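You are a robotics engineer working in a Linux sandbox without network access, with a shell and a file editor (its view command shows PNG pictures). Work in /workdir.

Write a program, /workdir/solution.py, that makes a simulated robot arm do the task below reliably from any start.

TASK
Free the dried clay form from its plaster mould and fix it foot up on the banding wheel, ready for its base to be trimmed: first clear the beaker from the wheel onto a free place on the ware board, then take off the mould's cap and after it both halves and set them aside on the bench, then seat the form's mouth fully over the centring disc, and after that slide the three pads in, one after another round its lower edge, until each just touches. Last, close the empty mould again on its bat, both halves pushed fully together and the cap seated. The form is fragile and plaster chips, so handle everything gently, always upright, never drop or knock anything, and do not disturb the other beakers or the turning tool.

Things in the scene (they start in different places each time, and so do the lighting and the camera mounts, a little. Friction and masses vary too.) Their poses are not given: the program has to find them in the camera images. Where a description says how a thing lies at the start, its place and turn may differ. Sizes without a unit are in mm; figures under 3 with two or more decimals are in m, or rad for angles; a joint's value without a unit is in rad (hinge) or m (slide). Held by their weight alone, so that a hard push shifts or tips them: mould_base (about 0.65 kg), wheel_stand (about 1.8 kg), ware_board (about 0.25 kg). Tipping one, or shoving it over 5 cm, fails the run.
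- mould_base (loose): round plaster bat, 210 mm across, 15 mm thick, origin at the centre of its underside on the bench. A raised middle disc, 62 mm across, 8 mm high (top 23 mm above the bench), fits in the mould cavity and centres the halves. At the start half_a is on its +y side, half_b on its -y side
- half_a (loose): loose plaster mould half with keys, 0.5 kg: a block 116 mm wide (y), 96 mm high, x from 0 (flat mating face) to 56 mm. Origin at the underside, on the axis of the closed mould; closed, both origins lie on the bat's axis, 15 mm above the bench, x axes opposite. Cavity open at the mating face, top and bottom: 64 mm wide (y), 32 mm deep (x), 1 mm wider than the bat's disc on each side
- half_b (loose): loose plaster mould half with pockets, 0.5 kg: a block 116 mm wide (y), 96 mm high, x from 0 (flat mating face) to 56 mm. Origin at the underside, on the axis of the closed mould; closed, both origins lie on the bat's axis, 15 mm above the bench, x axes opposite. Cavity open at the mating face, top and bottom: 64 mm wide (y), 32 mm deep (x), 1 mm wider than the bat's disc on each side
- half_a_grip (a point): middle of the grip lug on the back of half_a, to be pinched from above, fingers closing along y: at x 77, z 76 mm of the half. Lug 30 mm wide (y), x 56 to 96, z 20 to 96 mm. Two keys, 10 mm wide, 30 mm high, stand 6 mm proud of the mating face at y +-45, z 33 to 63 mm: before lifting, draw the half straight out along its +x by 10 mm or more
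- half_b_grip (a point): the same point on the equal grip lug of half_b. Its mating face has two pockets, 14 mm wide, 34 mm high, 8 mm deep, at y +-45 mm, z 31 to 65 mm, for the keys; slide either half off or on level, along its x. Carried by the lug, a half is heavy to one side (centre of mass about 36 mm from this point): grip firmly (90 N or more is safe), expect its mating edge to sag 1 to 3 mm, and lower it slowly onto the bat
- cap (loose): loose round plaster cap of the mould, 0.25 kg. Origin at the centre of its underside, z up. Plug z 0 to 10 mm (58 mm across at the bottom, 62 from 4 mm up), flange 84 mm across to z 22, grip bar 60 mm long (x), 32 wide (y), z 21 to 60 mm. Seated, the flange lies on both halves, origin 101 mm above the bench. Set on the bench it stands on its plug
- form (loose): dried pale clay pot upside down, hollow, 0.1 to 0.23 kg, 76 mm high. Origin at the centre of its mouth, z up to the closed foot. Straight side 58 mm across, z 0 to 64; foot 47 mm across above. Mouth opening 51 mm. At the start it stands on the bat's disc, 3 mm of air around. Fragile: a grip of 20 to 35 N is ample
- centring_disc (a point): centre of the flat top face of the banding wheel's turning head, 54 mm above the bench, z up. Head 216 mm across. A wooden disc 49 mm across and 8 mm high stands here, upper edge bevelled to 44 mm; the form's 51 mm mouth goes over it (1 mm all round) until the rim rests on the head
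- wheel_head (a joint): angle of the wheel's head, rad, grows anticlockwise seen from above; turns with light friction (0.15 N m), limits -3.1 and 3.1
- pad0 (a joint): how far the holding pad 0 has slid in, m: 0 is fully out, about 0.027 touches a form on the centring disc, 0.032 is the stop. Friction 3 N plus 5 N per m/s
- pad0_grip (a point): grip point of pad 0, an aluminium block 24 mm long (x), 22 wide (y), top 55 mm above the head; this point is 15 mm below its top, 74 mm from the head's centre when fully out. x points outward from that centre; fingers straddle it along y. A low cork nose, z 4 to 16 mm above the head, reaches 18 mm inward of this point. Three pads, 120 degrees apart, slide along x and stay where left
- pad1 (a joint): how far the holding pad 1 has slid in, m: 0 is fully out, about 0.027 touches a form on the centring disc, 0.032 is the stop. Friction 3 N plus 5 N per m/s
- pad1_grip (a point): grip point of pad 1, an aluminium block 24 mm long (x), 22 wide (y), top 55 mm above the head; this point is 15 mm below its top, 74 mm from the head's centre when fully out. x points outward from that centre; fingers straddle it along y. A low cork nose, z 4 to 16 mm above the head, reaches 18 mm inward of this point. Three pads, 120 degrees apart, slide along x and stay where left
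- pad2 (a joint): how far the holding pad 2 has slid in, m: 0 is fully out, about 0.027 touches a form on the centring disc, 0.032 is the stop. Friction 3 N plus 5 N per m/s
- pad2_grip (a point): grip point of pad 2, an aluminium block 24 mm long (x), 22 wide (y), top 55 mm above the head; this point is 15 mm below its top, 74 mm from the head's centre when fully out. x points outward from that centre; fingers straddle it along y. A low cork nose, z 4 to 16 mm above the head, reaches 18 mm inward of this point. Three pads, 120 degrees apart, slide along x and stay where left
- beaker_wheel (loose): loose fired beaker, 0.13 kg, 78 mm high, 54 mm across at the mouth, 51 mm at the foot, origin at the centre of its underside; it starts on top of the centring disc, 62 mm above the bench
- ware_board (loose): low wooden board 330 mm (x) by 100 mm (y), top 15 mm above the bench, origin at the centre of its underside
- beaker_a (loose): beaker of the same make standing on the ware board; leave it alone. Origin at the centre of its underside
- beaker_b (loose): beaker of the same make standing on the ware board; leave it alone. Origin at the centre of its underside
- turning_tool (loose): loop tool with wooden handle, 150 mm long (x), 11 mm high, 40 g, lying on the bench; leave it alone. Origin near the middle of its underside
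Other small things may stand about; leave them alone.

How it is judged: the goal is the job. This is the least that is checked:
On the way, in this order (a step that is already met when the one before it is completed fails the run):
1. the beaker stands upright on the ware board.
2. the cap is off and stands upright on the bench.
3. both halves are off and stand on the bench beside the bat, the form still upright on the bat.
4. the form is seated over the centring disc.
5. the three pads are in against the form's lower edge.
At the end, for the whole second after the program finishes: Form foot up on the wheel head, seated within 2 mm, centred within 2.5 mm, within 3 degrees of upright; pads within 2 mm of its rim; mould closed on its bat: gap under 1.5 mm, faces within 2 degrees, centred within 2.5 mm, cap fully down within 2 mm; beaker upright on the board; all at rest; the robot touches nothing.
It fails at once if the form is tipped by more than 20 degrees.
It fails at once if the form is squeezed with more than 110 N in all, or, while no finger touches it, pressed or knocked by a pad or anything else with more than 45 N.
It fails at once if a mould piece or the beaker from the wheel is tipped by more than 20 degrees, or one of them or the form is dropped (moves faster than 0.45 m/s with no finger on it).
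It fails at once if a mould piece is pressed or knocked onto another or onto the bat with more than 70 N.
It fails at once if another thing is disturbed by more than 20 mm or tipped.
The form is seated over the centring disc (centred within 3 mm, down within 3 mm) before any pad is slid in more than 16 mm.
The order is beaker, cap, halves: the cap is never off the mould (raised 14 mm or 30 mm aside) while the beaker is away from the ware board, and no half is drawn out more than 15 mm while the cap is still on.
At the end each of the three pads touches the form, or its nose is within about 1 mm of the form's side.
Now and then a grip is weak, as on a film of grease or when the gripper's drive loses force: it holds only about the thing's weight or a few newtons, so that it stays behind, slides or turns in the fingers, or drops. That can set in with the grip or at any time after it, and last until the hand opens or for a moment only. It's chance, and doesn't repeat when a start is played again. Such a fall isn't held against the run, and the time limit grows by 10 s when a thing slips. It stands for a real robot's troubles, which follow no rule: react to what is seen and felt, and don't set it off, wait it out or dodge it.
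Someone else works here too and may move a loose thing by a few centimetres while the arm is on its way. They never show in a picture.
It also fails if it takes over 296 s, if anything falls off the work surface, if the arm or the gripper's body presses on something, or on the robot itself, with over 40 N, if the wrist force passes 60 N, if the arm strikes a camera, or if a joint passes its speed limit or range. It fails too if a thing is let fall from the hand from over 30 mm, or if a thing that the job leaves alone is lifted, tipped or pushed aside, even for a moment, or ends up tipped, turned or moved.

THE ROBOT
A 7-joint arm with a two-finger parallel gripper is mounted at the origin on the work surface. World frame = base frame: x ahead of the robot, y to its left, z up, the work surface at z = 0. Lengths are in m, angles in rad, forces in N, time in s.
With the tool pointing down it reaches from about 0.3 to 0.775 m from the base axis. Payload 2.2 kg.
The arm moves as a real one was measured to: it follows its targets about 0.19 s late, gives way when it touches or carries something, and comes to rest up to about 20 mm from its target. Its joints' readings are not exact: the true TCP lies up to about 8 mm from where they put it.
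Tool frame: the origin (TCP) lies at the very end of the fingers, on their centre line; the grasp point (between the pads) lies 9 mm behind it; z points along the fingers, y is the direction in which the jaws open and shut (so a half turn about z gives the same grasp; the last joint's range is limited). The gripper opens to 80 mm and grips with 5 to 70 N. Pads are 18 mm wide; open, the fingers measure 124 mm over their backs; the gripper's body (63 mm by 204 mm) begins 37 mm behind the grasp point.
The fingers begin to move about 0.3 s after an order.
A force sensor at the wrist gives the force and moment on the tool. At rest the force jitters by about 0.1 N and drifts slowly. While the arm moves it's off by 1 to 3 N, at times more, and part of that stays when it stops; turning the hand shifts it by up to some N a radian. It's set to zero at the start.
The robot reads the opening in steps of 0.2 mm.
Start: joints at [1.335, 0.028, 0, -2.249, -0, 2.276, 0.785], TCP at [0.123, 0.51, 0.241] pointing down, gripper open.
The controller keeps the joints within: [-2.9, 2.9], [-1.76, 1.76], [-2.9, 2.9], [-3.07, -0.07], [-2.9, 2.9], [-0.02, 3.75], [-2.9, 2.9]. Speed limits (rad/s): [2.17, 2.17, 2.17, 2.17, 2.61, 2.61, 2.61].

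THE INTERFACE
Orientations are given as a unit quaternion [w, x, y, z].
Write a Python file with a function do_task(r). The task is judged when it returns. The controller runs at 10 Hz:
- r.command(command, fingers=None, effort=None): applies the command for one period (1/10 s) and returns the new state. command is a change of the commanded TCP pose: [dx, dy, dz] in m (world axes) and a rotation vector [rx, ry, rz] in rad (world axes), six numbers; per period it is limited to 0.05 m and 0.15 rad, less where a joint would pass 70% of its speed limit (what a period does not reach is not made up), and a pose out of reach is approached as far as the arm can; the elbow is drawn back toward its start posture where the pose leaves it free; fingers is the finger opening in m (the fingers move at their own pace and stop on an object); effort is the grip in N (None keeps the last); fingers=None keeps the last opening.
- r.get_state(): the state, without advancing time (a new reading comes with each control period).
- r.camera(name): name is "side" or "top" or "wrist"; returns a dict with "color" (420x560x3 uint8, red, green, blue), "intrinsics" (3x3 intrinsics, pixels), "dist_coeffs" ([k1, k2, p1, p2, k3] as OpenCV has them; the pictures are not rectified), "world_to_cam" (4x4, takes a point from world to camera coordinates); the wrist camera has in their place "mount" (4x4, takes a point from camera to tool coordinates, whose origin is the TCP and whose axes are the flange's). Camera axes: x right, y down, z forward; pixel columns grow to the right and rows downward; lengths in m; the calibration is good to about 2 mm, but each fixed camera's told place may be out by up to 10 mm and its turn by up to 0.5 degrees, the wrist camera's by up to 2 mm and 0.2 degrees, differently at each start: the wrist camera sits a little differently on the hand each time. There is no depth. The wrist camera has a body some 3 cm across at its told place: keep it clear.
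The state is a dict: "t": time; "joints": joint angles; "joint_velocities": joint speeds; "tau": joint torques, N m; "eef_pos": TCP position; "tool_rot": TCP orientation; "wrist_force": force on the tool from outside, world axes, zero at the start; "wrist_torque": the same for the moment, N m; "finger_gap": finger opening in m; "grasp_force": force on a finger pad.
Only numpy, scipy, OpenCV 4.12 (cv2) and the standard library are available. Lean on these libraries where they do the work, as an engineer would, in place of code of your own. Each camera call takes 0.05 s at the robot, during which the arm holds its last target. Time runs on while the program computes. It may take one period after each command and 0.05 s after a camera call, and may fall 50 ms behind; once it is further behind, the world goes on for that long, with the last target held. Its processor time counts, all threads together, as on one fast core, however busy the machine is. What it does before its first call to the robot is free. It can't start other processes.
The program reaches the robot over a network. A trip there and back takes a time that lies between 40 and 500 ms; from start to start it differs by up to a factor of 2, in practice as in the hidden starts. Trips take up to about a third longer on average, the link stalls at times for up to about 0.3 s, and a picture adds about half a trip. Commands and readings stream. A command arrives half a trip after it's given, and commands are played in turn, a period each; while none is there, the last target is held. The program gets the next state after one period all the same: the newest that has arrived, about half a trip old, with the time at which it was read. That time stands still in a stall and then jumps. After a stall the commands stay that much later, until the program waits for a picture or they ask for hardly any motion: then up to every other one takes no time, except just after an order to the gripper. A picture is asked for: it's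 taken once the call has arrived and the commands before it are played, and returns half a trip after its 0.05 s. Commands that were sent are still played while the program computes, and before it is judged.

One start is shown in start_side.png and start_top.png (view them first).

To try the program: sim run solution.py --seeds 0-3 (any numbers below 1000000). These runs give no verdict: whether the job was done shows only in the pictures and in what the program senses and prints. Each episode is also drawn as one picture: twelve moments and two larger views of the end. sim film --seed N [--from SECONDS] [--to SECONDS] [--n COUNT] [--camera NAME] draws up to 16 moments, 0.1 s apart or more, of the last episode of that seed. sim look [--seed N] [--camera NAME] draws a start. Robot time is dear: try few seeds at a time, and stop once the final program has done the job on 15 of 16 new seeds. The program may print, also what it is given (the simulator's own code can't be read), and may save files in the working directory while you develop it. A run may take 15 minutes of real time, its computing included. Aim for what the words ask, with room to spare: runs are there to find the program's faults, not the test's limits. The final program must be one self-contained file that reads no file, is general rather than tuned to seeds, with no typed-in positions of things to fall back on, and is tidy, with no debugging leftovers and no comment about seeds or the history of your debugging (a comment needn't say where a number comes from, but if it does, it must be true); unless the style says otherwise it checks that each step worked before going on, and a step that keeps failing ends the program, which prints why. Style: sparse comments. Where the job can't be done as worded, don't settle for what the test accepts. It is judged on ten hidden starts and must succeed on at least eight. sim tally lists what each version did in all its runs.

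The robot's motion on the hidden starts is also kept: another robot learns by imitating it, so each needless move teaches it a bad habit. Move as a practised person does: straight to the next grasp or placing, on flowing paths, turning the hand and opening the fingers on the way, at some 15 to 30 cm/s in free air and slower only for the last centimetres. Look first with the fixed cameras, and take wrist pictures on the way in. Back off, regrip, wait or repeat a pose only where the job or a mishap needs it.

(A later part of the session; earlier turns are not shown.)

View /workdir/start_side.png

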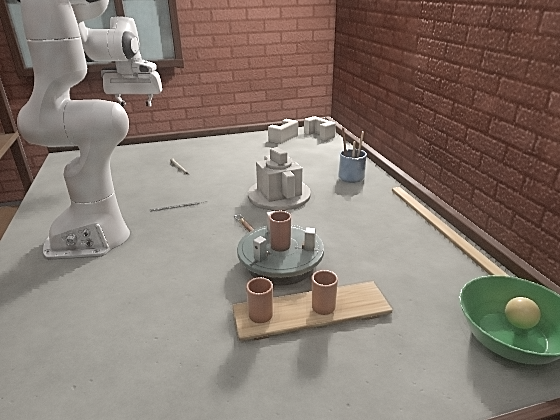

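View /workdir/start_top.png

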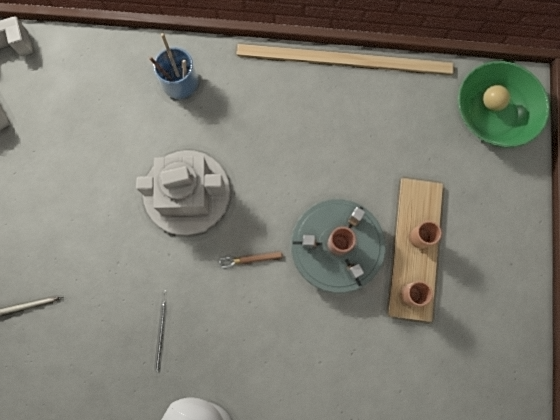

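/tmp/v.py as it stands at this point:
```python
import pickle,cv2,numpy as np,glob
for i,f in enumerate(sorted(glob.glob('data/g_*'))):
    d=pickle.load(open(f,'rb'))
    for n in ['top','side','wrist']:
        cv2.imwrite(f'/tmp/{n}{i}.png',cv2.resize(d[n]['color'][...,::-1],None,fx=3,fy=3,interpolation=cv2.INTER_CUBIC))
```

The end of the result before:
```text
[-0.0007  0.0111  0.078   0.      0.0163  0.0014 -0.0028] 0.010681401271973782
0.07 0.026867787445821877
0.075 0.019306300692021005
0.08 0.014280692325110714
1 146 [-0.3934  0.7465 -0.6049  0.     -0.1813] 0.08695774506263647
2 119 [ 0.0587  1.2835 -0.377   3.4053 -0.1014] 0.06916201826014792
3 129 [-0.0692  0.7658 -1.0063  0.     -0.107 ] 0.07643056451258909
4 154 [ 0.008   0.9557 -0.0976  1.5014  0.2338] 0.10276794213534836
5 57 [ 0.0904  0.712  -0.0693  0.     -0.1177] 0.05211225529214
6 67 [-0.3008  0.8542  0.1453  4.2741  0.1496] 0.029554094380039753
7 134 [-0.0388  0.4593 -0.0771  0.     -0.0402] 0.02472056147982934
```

```bash
cd /workdir; cat > /tmp/v.py <<'E'
import pickle,cv2,numpy as np
log,pics=pickle.load(open('data/sysid.pkl','rb'))
for i in (6,3): cv2.imwrite(f'/tmp/w{i}.png',cv2.resize(pics[i][0]['color'][...,::-1],None,fx=3,fy=3,interpolation=cv2.INTER_CUBIC))
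ims=[pickle.load(open(f'data/start{s}.pkl','rb'))['wrist'] for s in range(24)]
print(np.ptp([i['mount'] for i in ims],axis=0))
cv2.imwrite('/tmp/m.png',np.vstack([np.hstack([cv2.resize(np.hstack([i['color'][330:,30:130,::-1],i['color'][330:,365:465,::-1]]),None,fx=2.7,fy=2.7) for i in ims[k*3:k*3+3]]) for k in range(4)]))
E
python3 /tmp/v.py
```

View /tmp/w6.png

View /tmp/w3.png

View /tmp/m.png

```text
[[1.56575057e-15 1.66533454e-15 1.44328993e-15 3.23533402e-06]
 [1.66533454e-15 1.56778345e-15 9.33281230e-16 7.37238400e-07]
 [1.02218581e-15 1.60982339e-15 1.66533454e-15 4.40745420e-06]
 [0.00000000e+00 0.00000000e+00 0.00000000e+00 0.00000000e+00]]
```

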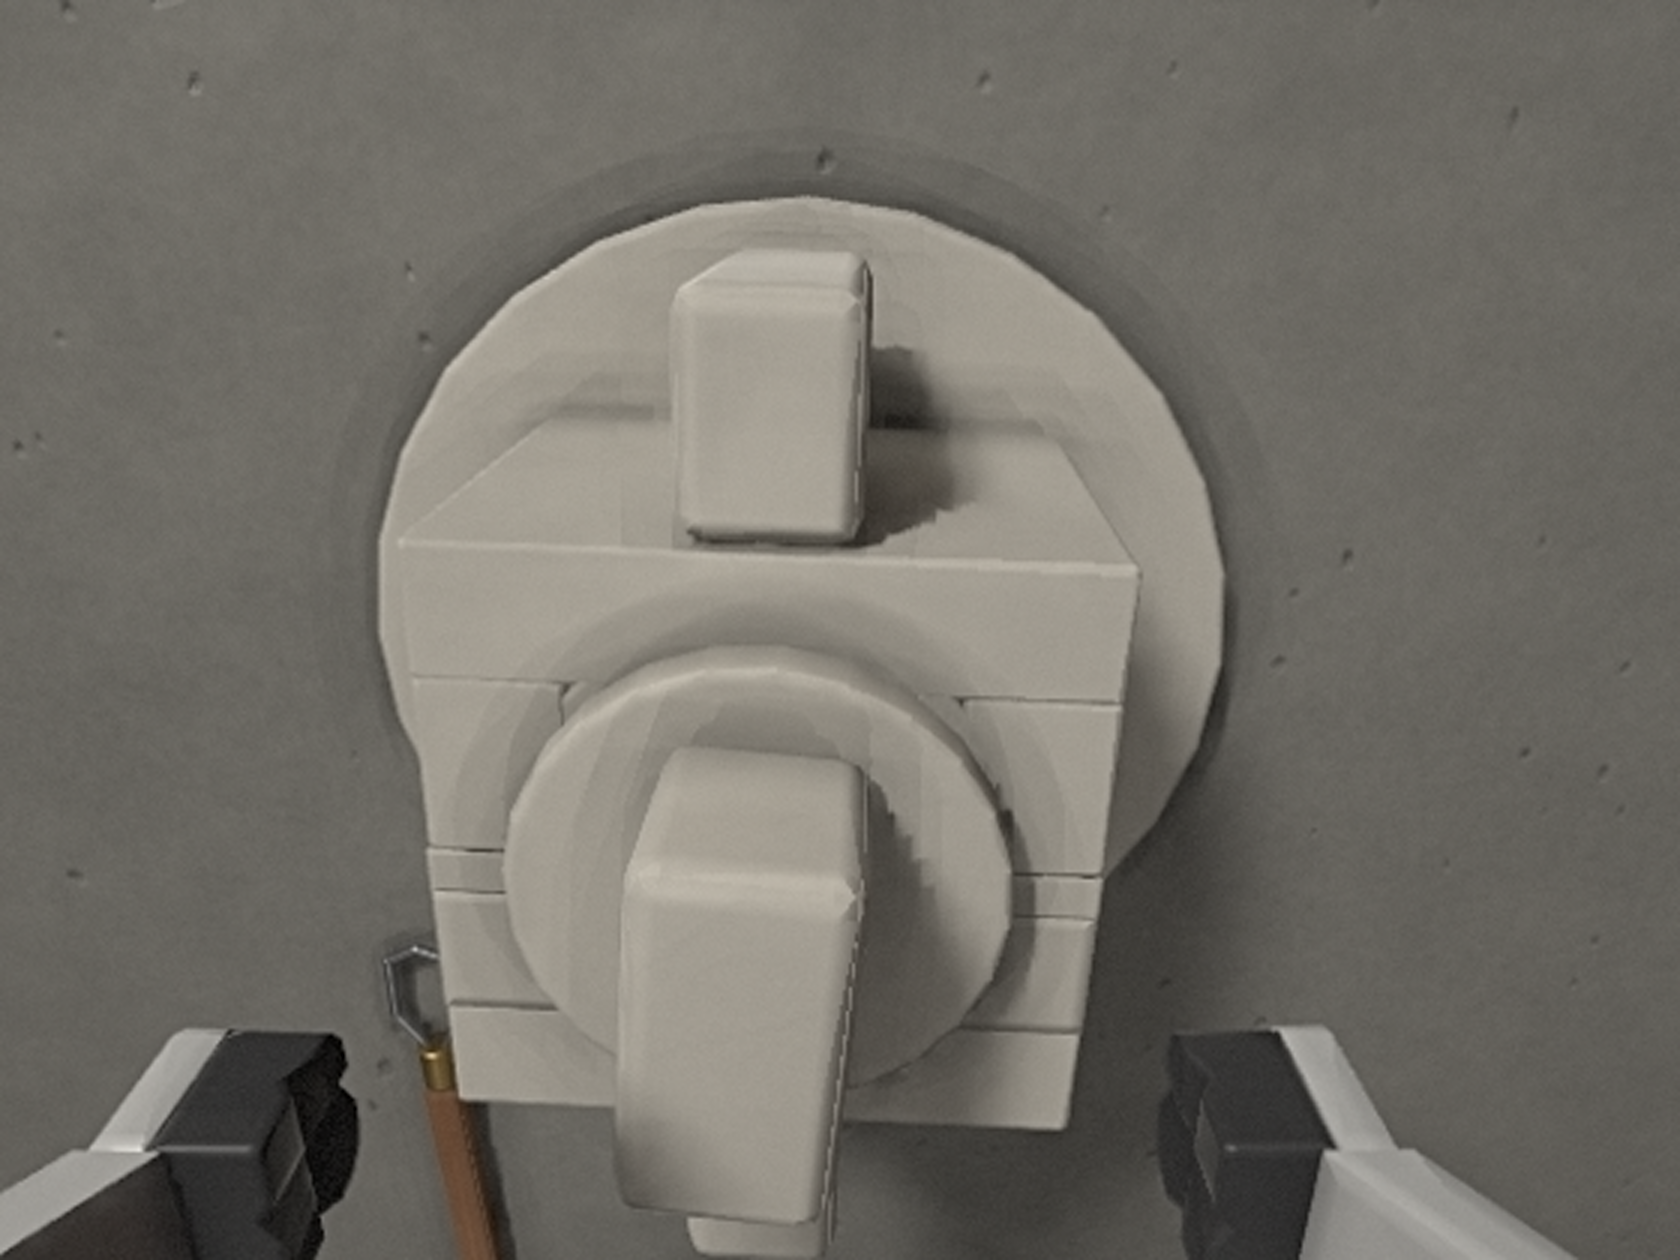

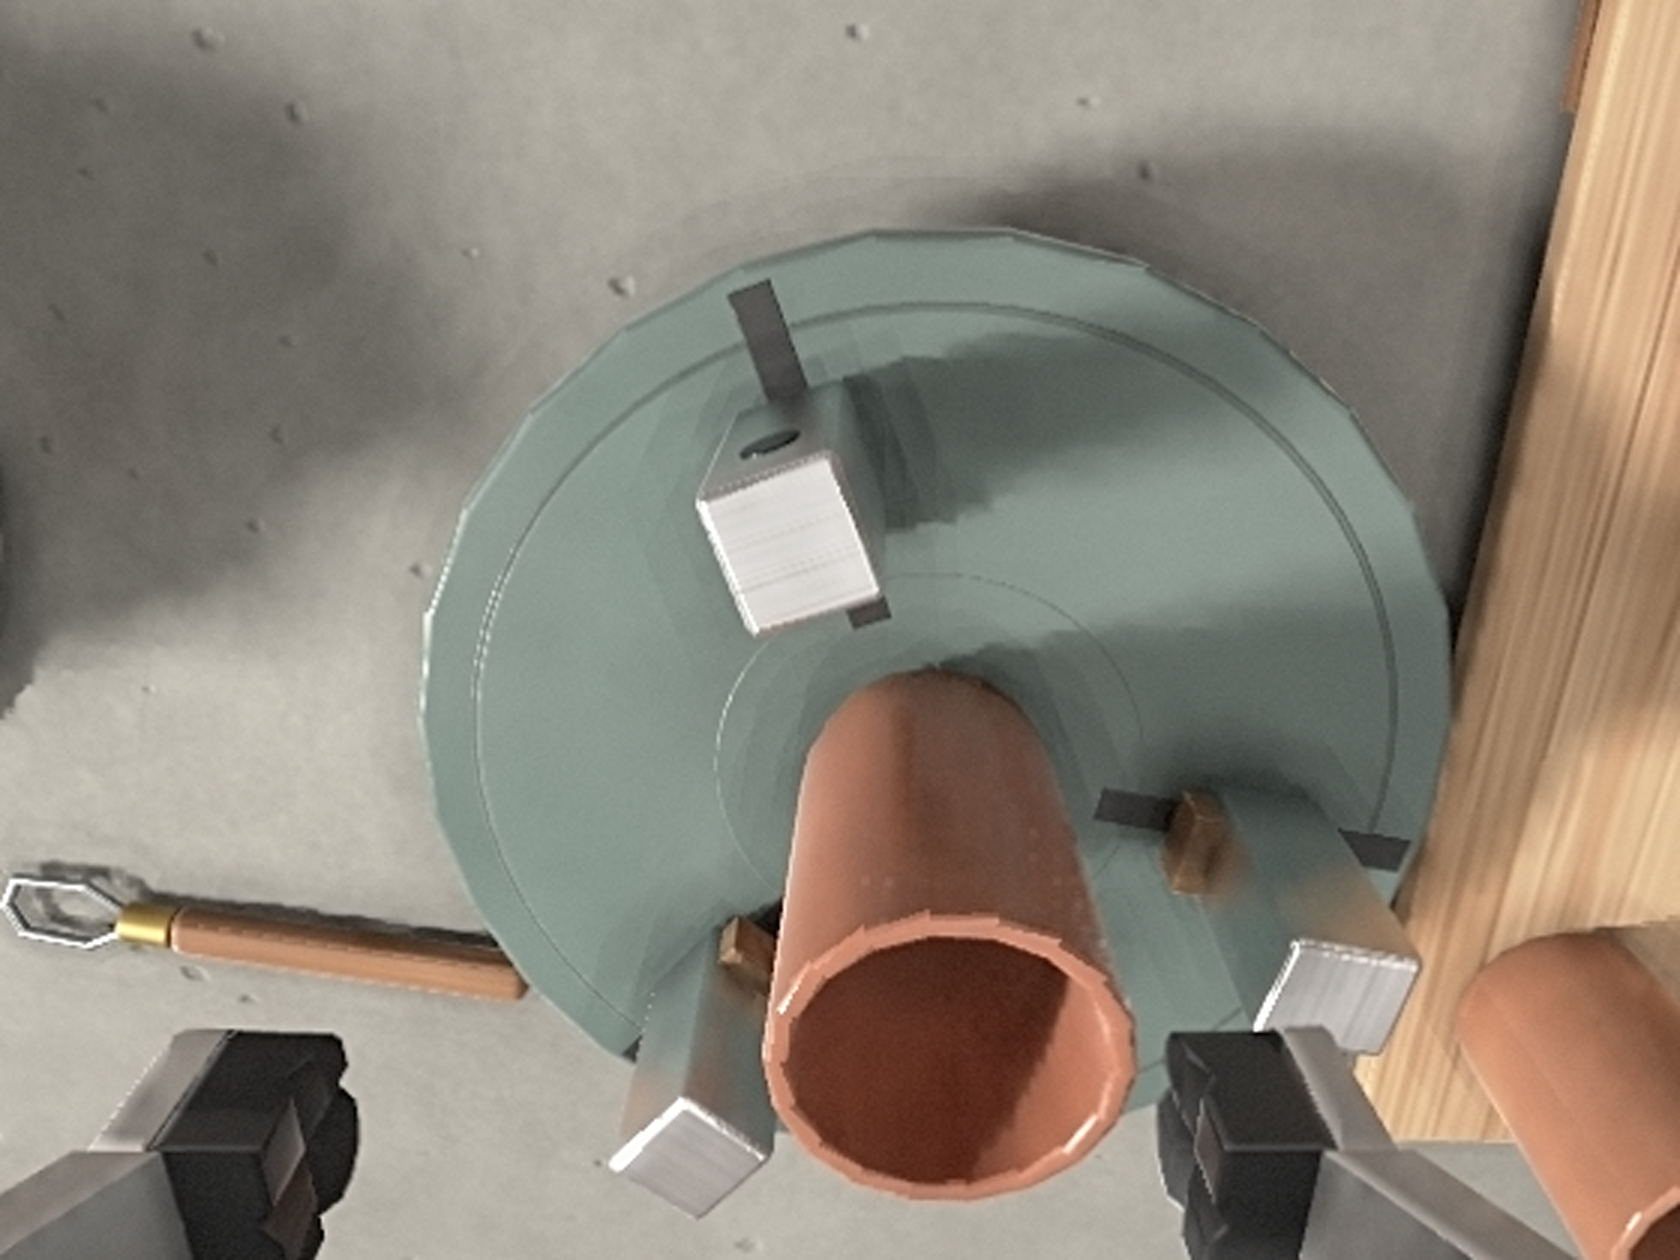

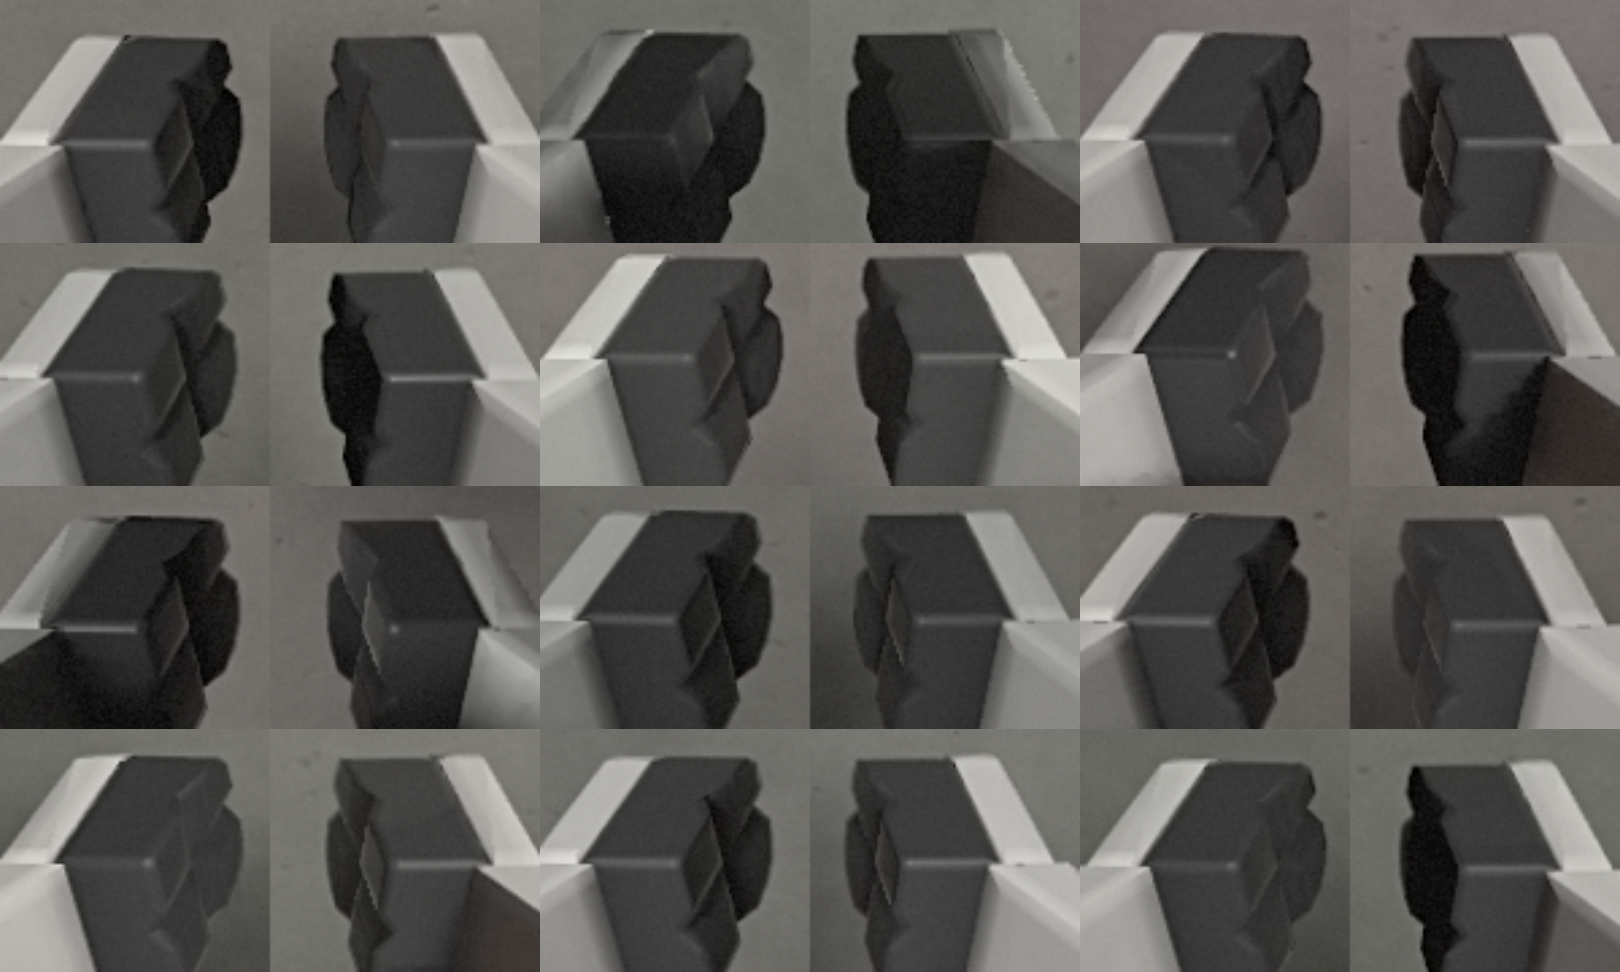

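```bash
cd /workdir; mkdir -p src; cat > src/a_vision.py <<'E'
"""Unmould a clay form, fix it on the banding wheel and close the mould again.

Things are found by fitting their known shapes to picture edges, first in the top camera and then
in the wrist camera on the way in. Poses are 4x4 matrices in the frame of the arm's own readings.
"""
from collections import deque
from itertools import product

import cv2
import numpy as np
from scipy.ndimage import convolve1d, map_coordinates, maximum_filter
from scipy.optimize import brentq
from scipy.spatial.transform import Rotation

cv2.setNumThreads(1)
MM = 1e-3
DEG = np.pi / 180
UP = np.array([0.0, 0.0, 1.0])


class Failure(Exception):
    """The job cannot go on."""


class Mishap(Exception):
    """A step went wrong and may be tried again."""


# ---------------------------------------------------------------- geometry

def pose(x=0.0, y=0.0, z=0.0, yaw=0.0):
    c, s = np.cos(yaw), np.sin(yaw)
    return np.array([[c, -s, 0, x], [s, c, 0, y], [0, 0, 1, z], [0, 0, 0, 1.0]])


def yaw_of(T):
    return np.arctan2(T[1, 0], T[0, 0])


def tilt_of(T):
    return np.arccos(min(abs(T[2, 2]), 1.0))


def wrap(angle, period=2 * np.pi):
    return (angle + period / 2) % period - period / 2


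def apply(T, points):
    return points @ T[:3, :3].T + T[:3, 3]


def unit(v):
    return v / (np.linalg.norm(v, axis=-1, keepdims=True) + 1e-12)


def moved(T, twist):
    """T shifted by twist[:3] and turned about its origin by twist[3:], both in world axes."""
    out = T.copy()
    out[:3, 3] += twist[:3]
    if len(twist) > 3:
        out[:3, :3] = cv2.Rodrigues(np.array(twist[3:], float))[0] @ T[:3, :3]
    return out


def twist_to(goal, start):
    turn = Rotation.from_matrix(goal[:3, :3] @ start[:3, :3].T).as_rotvec()
    return np.r_[goal[:3, 3] - start[:3, 3], turn]


def apart(A, B):
    return np.linalg.norm(A[:2, 3] - B[:2, 3])


# ---------------------------------------------------------------- shapes, given in mm

SPACING = 3.5


def edge_rows(core, tangent, face1, face2, rounding=0.0):
    """Edge samples, one a row: point, direction, the two face normals, rounding radius."""
    core = np.asarray(core, float) * MM
    return np.column_stack([core, *(np.broadcast_to(v, core.shape) for v in (tangent, face1, face2)),
                            np.full(len(core), rounding * MM)])


def line(a, b, face1=UP, face2=UP, rounding=0.0, spacing=SPACING):
    a, b = np.array(a, float), np.array(b, float)
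    count = max(int(np.linalg.norm(b - a) / spacing), 1)
    share = (np.arange(count)[:, None] + 0.5) / count
    return edge_rows(a + share * (b - a), unit(b - a), face1, face2, rounding)


def ring(radius, z, face=UP, side=0, rounding=0.0):
    angle = np.linspace(0, 2 * np.pi, int(2 * np.pi * radius / SPACING), endpoint=False)
    out = np.column_stack([np.cos(angle), np.sin(angle), 0 * angle])
    core = out * (radius - rounding) + UP * z - face * rounding
    return edge_rows(core, np.cross(UP, out), face, out * side if side else face, rounding)


class Box:
    def __init__(self, x, y, z, rounding=0.5):
        span = np.sort(np.array([x, y, z], float))
        self.top, axes, rows = span[2, 1] * MM, np.eye(3), []
        core = span + [rounding, -rounding]
        for k, p, q in product(range(3), (0, 1), (0, 1)):
            i, j = (k + 1) % 3, (k + 2) % 3
            base = axes[i] * core[i, p] + axes[j] * core[j, q]
            rows.append(line(base + axes[k] * core[k, 0], base + axes[k] * core[k, 1],
                             axes[i] * (2 * p - 1), axes[j] * (2 * q - 1), rounding))
        self.edges = np.vstack(rows)
        self.normals = np.vstack([axes, -axes])
        self.limits = (np.r_[span[:, 1], -span[:, 0]] - 0.5 - 0.3 * rounding) * MM

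    def contour(self, eye):
        return self.edges


class Round:
    def __init__(self, radii, z, rounding=0.5):
        (r0, r1), (z0, z1) = self.radii, self.z = np.broadcast_to(radii, 2), z
        self.edges = np.vstack([ring(r0, z0, -UP, 1, rounding), ring(r1, z1, UP, 1, rounding)])
        angle = np.arange(24) * np.pi / 12
        slope = (r1 - r0) / (z1 - z0)
        sides = np.column_stack([np.cos(angle), np.sin(angle), np.full(24, -slope)])
        self.normals = np.vstack([sides, UP, -UP])
        self.limits = (np.r_[np.full(24, 0.99 * r0 - slope * z0), z1, -z0] - 0.5 - 0.3 * rounding) * MM

    def contour(self, eye):
        (r0, r1), (z0, z1) = self.radii, self.z
        across, rows = np.hypot(*eye[:2]) / MM, [self.edges]
        reach = r0 + (r1 - r0) / (z1 - z0) * (eye[2] / MM - z0)
        if across > abs(reach) and z1 - z0 > 20:
            for angle in np.arctan2(eye[1], eye[0]) + np.array([1, -1]) * np.arccos(reach / across):
                out = np.array([np.cos(angle), np.sin(angle), 0])
                rows.append(line(out * r0 + UP * z0, out * r1 + UP * z1, unit(eye), unit(eye)))
        return np.vstack(rows)


class Thing:
    """A rigid shape with its latest known pose; `turn` is the period of its symmetry, 0 if round."""

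    def __init__(self, name, solids, marks=(), turn=0.0):
        self.name, self.solids, self.marks, self.turn = name, solids, list(marks), turn
        self.pose = np.eye(4)
        self.hull = np.vstack([s.edges[::2, :3] for s in solids]) if solids else None

    def contour(self, eye):
        """World points and directions of the edges that face the eye."""
        eye = apply(np.linalg.inv(self.pose), eye)
        rows = np.vstack([s.contour(eye) for s in self.solids] + self.marks)
        core, tangent, face1, face2, rounding = np.split(rows, [3, 6, 9, 12], axis=1)
        sight = eye - core
        seen1, seen2 = (sight * face1).sum(1) > 0, (sight * face2).sum(1) > 0
        middle, grazing = unit(face1 + face2), unit(np.cross(tangent, sight))
        grazing *= np.sign((grazing * middle).sum(1, keepdims=True))
        points = core + rounding * np.where((seen1 != seen2)[:, None], grazing, middle)
        keep = seen1 | seen2
        return apply(self.pose, points[keep]), tangent[keep] @ self.pose[:3, :3].T

    def hides(self, eye, points):
        back = np.linalg.inv(self.pose)
        eye = apply(back, eye)
        rays, hidden = apply(back, points) - eye, np.zeros(len(points), bool)
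        for solid in self.solids:
            rate = solid.normals @ rays.T
            cut = (solid.limits - solid.normals @ eye)[:, None] / np.where(rate == 0, 1e-12, rate)
            hidden |= np.where(rate < 0, cut, 0).max(0) < np.where(rate < 0, 1, np.minimum(cut, 1)).min(0)
        return hidden


def make_beaker(name):
    return Thing(name, [Round((25.5, 27), (0, 78))], [ring(23.7, 78)])


def make_half(name, keyed):
    solids = [Box((32, 56), (-58, 58), (0, 96)), Box((56, 96), (-15, 15), (20, 96), 3)]
    for s in (1, -1):
        solids.append(Box((0, 32), (32 * s, 58 * s), (0, 96)))
        if keyed:
            solids.append(Box((-6, 0), (40 * s, 50 * s), (33, 63)))
    return Thing(name, solids, turn=2 * np.pi)


def make_wheel():
    return Thing("wheel", [Round(107.5, (42, 54)), Round((24.5, 22), (54, 62))], [ring(95, 54), ring(45, 54)])


def make_pad(name):
    """A pad, with its origin on the wheel's axis at bench level while it is fully out."""
    return Thing(name, [Box((62, 86), (-11, 11), (55, 109), 1), Box((56, 62), (-8, 8), (58, 70))],
                 turn=2 * np.pi / 3)


def make_fingers(gap):
    inner, solids = gap / MM / 2, []
    for s in (1, -1):
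        solids += [Box((-11, 11), (s * (inner - 1.5), s * (inner + 16)), (-20, 2)),
                   Box((-13, 13), (s * (inner + 6), s * (inner + 29)), (-50, -16))]
    return Thing("fingers", solids)


# ---------------------------------------------------------------- pictures

class View:
    """One picture, rectified, with the camera's pose and the things that may hide others."""
    BINS = 8

    def __init__(self, shot, camera, blockers):
        self.K, self.camera, self.blockers = np.array(shot["intrinsics"]), camera, blockers
        self.image = cv2.undistort(shot["color"], self.K, np.array(shot["dist_coeffs"]))
        self.size = np.array(self.image.shape[1::-1])
        smooth = cv2.GaussianBlur(self.image.astype(np.float32), (0, 0), 0.7)
        self.gx, self.gy = (cv2.Sobel(smooth, -1, *d, scale=1 / 8) for d in ((1, 0), (0, 1)))
        self.edges = cv2.Canny((self.gx * 16).astype(np.int16), (self.gy * 16).astype(np.int16), 16, 36,
                               L2gradient=True)
        self.distances = None

    def local(self, points):
        return (points - self.camera[:3, 3]) @ self.camera[:3, :3]

    def pixels(self, points):
        local = self.local(points)
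        return local[..., :2] / np.maximum(local[..., 2:], 0.01) * self.K[0, 0] + self.K[:2, 2]

    def inside(self, pixels, border=4):
        return ((pixels > border) & (pixels < self.size - 1 - border)).all(-1)

    def outline(self, things, clip=True, others=True):
        """Visible edge points of the things, with their unit normals in the picture."""
        eye = self.camera[:3, 3]
        points, tangents = map(np.vstack, zip(*(t.contour(eye) for t in things)))
        pixels = self.pixels(points)
        along = (self.pixels(points + tangents * MM) - pixels) * self.local(points)[:, 2:] / MM / self.K[0, 0]
        keep = (np.linalg.norm(along, axis=1) > 0.25) & (self.inside(pixels) | (not clip))
        for thing in {*things, *(self.blockers if others else ())}:
            keep[keep] = ~thing.hides(eye, points[keep])
        return points[keep], unit(along[keep, ::-1] * [1, -1])

    def nearest_edges(self, pixels, normals, reach):
        """Offset along each normal to the likeliest edge, and how clear that edge is (0 to 1)."""
        steps = np.arange(-reach - 1, reach + 2)
        grid = (pixels[:, None] + steps[:, None] * normals[:, None]).astype(np.float32)
        gx, gy = (cv2.remap(g, grid, None, cv2.INTER_LINEAR) for g in (self.gx, self.gy))
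        nx, ny = normals.T[:, :, None, None]
        across, along = (np.sqrt((g * g).mean(2)) for g in (gx * nx + gy * ny, gx * ny - gy * nx))
        before, peak, after = across[:, :-2], across[:, 1:-1], across[:, 2:]
        clear = peak ** 2 / (peak ** 2 + 2.0 ** 2)
        clear *= (peak >= before) & (peak > after) & (peak > 2 * along[:, 1:-1]) & (peak > 0.8)
        best = np.arange(len(pixels)), (clear * peak ** 0.3 * np.exp(-(steps[1:-1] / reach) ** 2)).argmax(1)
        bend = np.maximum(2 * peak[best] - before[best] - after[best], 1e-6)
        return steps[1:-1][best[1]] + np.clip((after - before)[best] / bend / 2, -0.5, 0.5), clear[best]

    def fit(self, things, spread, reaches=(6, 4, 2, 2)):
        """Move the things, as one body, onto the picture's edges; returns the share that matches.

        `spread` holds the standard deviations of the six pose errors before the fit.
        """
        total, prior = np.zeros(6), 1 / np.maximum(spread, 1e-7) ** 2
        for reach in reaches:
            points, normals = self.outline(things)
            if len(points) < 12:
                return 0.0
            offset, clear = self.nearest_edges(self.pixels(points), normals, reach)
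            local, origin = self.local(points), things[0].pose[:3, 3].copy()
            slope = np.column_stack([normals, -(normals * local[:, :2]).sum(1) / local[:, 2]])
            slope = slope * self.K[0, 0] / local[:, 2:] @ self.camera[:3, :3].T
            rows, step = np.hstack([slope, np.cross(points - origin, slope)]), np.zeros(6)
            for scale in (1.0, 0.6, 0.4, 0.3, 0.3):
                weight = 0.3 * clear / (1 + ((offset - rows @ step) / (scale * reach)) ** 2) ** 2
                step = np.linalg.solve(rows.T * weight @ rows + np.diag(prior),
                                       rows.T @ (weight * offset) - prior * total)
            total += step
            shift = moved(things[0].pose, step) @ np.linalg.inv(things[0].pose)
            for thing in things:
                thing.pose = shift @ thing.pose
        return float(np.mean(np.sqrt(clear) * np.exp(-((offset - rows @ step) / 1.5) ** 2)))

    def edge_distances(self):
        if self.distances is None:
            v, u = np.nonzero(self.edges)
            gx, gy = self.gx[v, u], self.gy[v, u]
            angle = np.arctan2(2 * (gx * gy).sum(1), (gx * gx - gy * gy).sum(1)) / 2
            free = np.ones((self.BINS, *self.edges.shape), np.uint8)
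            for k in (0, 1):
                free[(np.floor(angle / np.pi * self.BINS).astype(int) + k) % self.BINS, v, u] = 0
            self.distances = np.array([cv2.distanceTransform(f, cv2.DIST_L2, 3) for f in free])
        return self.distances

    def candidates(self, things, span, turn, count):
        """The best few rigid moves of the things within +-span along x and y and +-turn of yaw."""
        home = things[0].pose
        points, _ = self.outline(things, clip=False, others=False)
        pixel = np.median(self.local(points)[:, 2]) / self.K[0, 0]
        step = max(3.5 * MM, 2 * pixel, np.max(span) / 120)
        radius = np.percentile(np.linalg.norm(points[:, :2] - home[:2, 3], axis=1), 75)
        xs, ys, yaws = (np.linspace(-s, s, 2 * int(np.ceil(s / d)) + 1)
                        for s, d in zip((*np.broadcast_to(span, 2), turn), (step, step, 1.4 * step / radius)))
        shifts = np.stack(np.meshgrid(xs, ys, 0, indexing="ij"), -1).reshape(-1, 3) @ self.camera[:3, :3]
        shifts, start, scores = shifts.astype(np.float32), [t.pose for t in things], []
        for k, yaw in enumerate(yaws):
            if k % 4 == 0:
                middle = yaws[min(k + 2, len(yaws) - 1)]
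                for thing, T in zip(things, start):
                    thing.pose = moved(home, [0, 0, 0, 0, 0, middle]) @ np.linalg.inv(home) @ T
                points, normals = self.outline(things, clip=False, others=np.max(span) < 0.1)
                pick = np.linspace(0, len(points) - 1, 130).astype(int) if len(points) else []
                points, normals = points[pick], normals[pick]
            turned = moved(home, [0, 0, 0, 0, 0, yaw - middle]) @ np.linalg.inv(home)
            x, y, z = (a[:, None] + b for a, b in zip(shifts.T, np.float32(self.local(apply(turned, points))).T))
            u, v = ((a / z * self.K[0, 0] + c + 0.5).astype(np.int32) for a, c in zip((x, y), self.K[:2, 2]))
            seen = (u >= 0) & (u < self.size[0]) & (v >= 0) & (v < self.size[1])
            angle = np.arctan2(normals[:, 1], normals[:, 0]) - (yaw - middle)
            bins = np.round(angle / np.pi * self.BINS).astype(np.int32) % self.BINS
            gaps = self.edge_distances().take((bins * self.size[1] + v) * self.size[0] + u, mode="clip")
            match = np.where(seen, np.maximum(1 - gaps * np.float32(pixel / step / 1.2), 0), np.float32(0.3))
            scores.append(match.sum(1).reshape(len(xs), len(ys)))
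        for thing, T in zip(things, start):
            thing.pose = T
        scores = np.array(scores)
        peaks = np.argwhere(scores == maximum_filter(scores, 5))
        peaks = peaks[np.argsort(-scores[tuple(peaks.T)])[:count]]
        return [moved(home, [xs[i], ys[j], 0, 0, 0, yaws[k]]) @ np.linalg.inv(home) for k, i, j in peaks]

    def find(self, things, span, turn, spread, count=3, judge=None):
        """Search round the things' poses and leave them at the best match; returns its score."""
        start = [t.pose for t in things]
        best = 0.0, start
        for shift in self.candidates(things, span, turn, count):
            for thing, T in zip(things, start):
                thing.pose = shift @ T
            score = self.fit(things, spread) * (judge() if judge else 1.0)
            if score > best[0]:
                best = score, [t.pose for t in things]
        for thing, T in zip(things, best[1]):
            thing.pose = T
        return best[0]

    def colour(self, points):
        pixels = np.clip(np.round(self.pixels(points)).astype(int), 0, self.size - 1)
        return np.median(self.image[pixels[:, 1], pixels[:, 0]], axis=0) + 1.0
E
cat > dev/draw.py <<'E'
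import cv2,numpy as np
def draw(view,things,z=3,crop=True):
    im=cv2.resize(view.image[...,::-1],None,fx=z,fy=z,interpolation=cv2.INTER_CUBIC)
    p,n=view.outline(things)
    if not len(p): return im
    px=view.pixels(p); off,cl=view.nearest_edges(px,n,2)
    for a,o,c in zip(px,off,cl):
        cv2.circle(im,tuple(np.round(((a+.5)*z-.5)*8).astype(int)),10,(0,200,0) if c>.2 and abs(o)<1.2 else (0,0,255),-1,cv2.LINE_AA,3)
    return im
def sheet(ims,cols,fn):
    ims=list(ims)+[ims[0]*0]*(-len(ims)%cols)
    cv2.imwrite(fn,np.vstack([np.hstack(ims[i:i+cols]) for i in range(0,len(ims),cols)]))
E
cat > /tmp/t.py <<'E'
import sys,pickle,time; sys.path[:0]=['dev','src']
from a_vision import *
from draw import *
np.set_printoptions(precision=1,suppress=True,linewidth=150)
log,pics=pickle.load(open('data/sysid.pkl','rb'))
def tool(s):
    T=np.eye(4);T[:3,:3]=Rotation.from_quat(s['tool_rot'],scalar_first=True).as_matrix();T[:3,3]=s['eef_pos'];return T
def pp(t): return np.r_[t.pose[:3,3]*1e3,yaw_of(t.pose)/DEG,tilt_of(t.pose)/DEG]
S=np.array([.02,.02,.005,.4*DEG,.4*DEG,.1])
for i in (5,6,7):
    c,a,b,n=pics[i];T=tool(b);f=make_fingers(b['finger_gap']);f.pose=T
    bat=Thing('bat',[Round(104.5,(0,15),1),Round(31,(15,23))]);A=make_half('a',1);B=make_half('b',0)
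    cap=Thing('cap',[Round(31,(0,10)),Round(41.8,(10,22),1.5),Box((-30,30),(-16,16),(21,60),3)])
    bat.pose=pose(.544,.048,0,1.3);A.pose=bat.pose@pose(0,0,.015);B.pose=A.pose@pose(yaw=np.pi);cap.pose=bat.pose@pose(0,0,.101)
    t0=time.process_time();v=View(c,T@c['mount'],[f,bat,A,B,cap]);t1=time.process_time()
    s=v.find([bat,A,B],.04,.2,S);t2=time.process_time()
    cap.pose=bat.pose@pose(0,0,.101)
    s2=v.find([cap],.005,.7,S*[1,1,.2,.1,.1,1]);print(s,s2,pp(bat),pp(cap),t1-t0,t2-t1,time.process_time()-t2)
    for t in (bat,A,B): print('   ',v.fit([t],S,(3,2,2)),pp(t))
    cv2.imwrite(f'/tmp/o{i}.png',draw(v,[bat,A,B,cap]))
for i in (0,1,2,3):
    c,a,b,n=pics[i];T=tool(b);f=make_fingers(b['finger_gap']);f.pose=T
    w=make_wheel();pads=[make_pad('p') for k in range(3)];bk=make_beaker('b')
    w.pose=pose(.482,-.278,0,.2);bk.pose=w.pose@pose(0,0,.062)
    for k,p in enumerate(pads):p.pose=w.pose@pose(yaw=k*2*np.pi/3)
    v=View(c,T@c['mount'],[f,w,bk,*pads])
    s=v.find([w,*pads],.04,.2,S);s2=v.find([bk],.04,0,S*[1,1,1,1,1,0]);print(s,s2,pp(w),pp(bk))
    cv2.imwrite(f'/tmp/o{i}.png',draw(v,[w,bk,*pads]))
E
python3 /tmp/t.py
```

View /tmp/o6.png

View /tmp/o3.png

```text
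0.7196849069899632 0.6301608309832875 [548.4  39.7   2.4  77.5   0.7] [548.   41.5 103.2  72.4   0.7] 0.011143032999999969 0.06138342000000008 0.010324991999999922
    0.9277426072716369 [548.5  39.7   2.2  77.5   0.8]
    0.7090585039445009 [547.8  39.4  16.7  77.5   1. ]
    0.7758428876207035 [ 548.6   40.7   19.2 -102.6    0.7]
0.6984585690772945 0.6015731127336882 [548.4  41.6   3.1  77.8   0.8] [548.   43.3 103.9  71.8   0.8] 0.00991724099999991 0.059239259000000155 0.00984850100000001
    0.8923348742533814 [548.6  41.6   2.3  77.8   0.9]
    0.7258930079224615 [547.8  41.3  17.6  77.6   1. ]
    0.7678331183559157 [ 548.7   42.3   19.3 -102.5    0.8]
0.6293076962829508 0.42574798197691116 [551.6  42.4   3.2  78.8   0.2] [557.4  47.8 104.1 105.5   0.2] 0.006358627000000006 0.052025599999999894 0.01556669799999999
    0.7183453612992996 [551.6  42.7   2.9  78.8   0.3]
    0.5646708247110301 [551.5  42.5  18.6  78.7   0.3]
    0.0 [ 551.6   42.5   18.2 -101.2    0.2]
0.5719891199789308 0.8060476762884295 [ 478.9 -288.    -0.3   20.6    0.3] [ 478.6 -285.4   59.9   11.5    0.1]
0.5666791989765969 0.79621566832546 [ 478.  -288.1   -0.1   20.7    0.3] [ 477.6 -285.3   60.    11.5    0.1]
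0.45386448111254885 0.7225153082891417 [ 481.5 -286.2   -2.6   21.1    0.1] [ 480.5 -284.3   60.    11.5    0.1]
0.5112682379902163 0.7402984288666304 [ 479.6 -286.6    1.    20.6    0.3] [ 479.4 -284.1   62.9   11.5    0.3]
```

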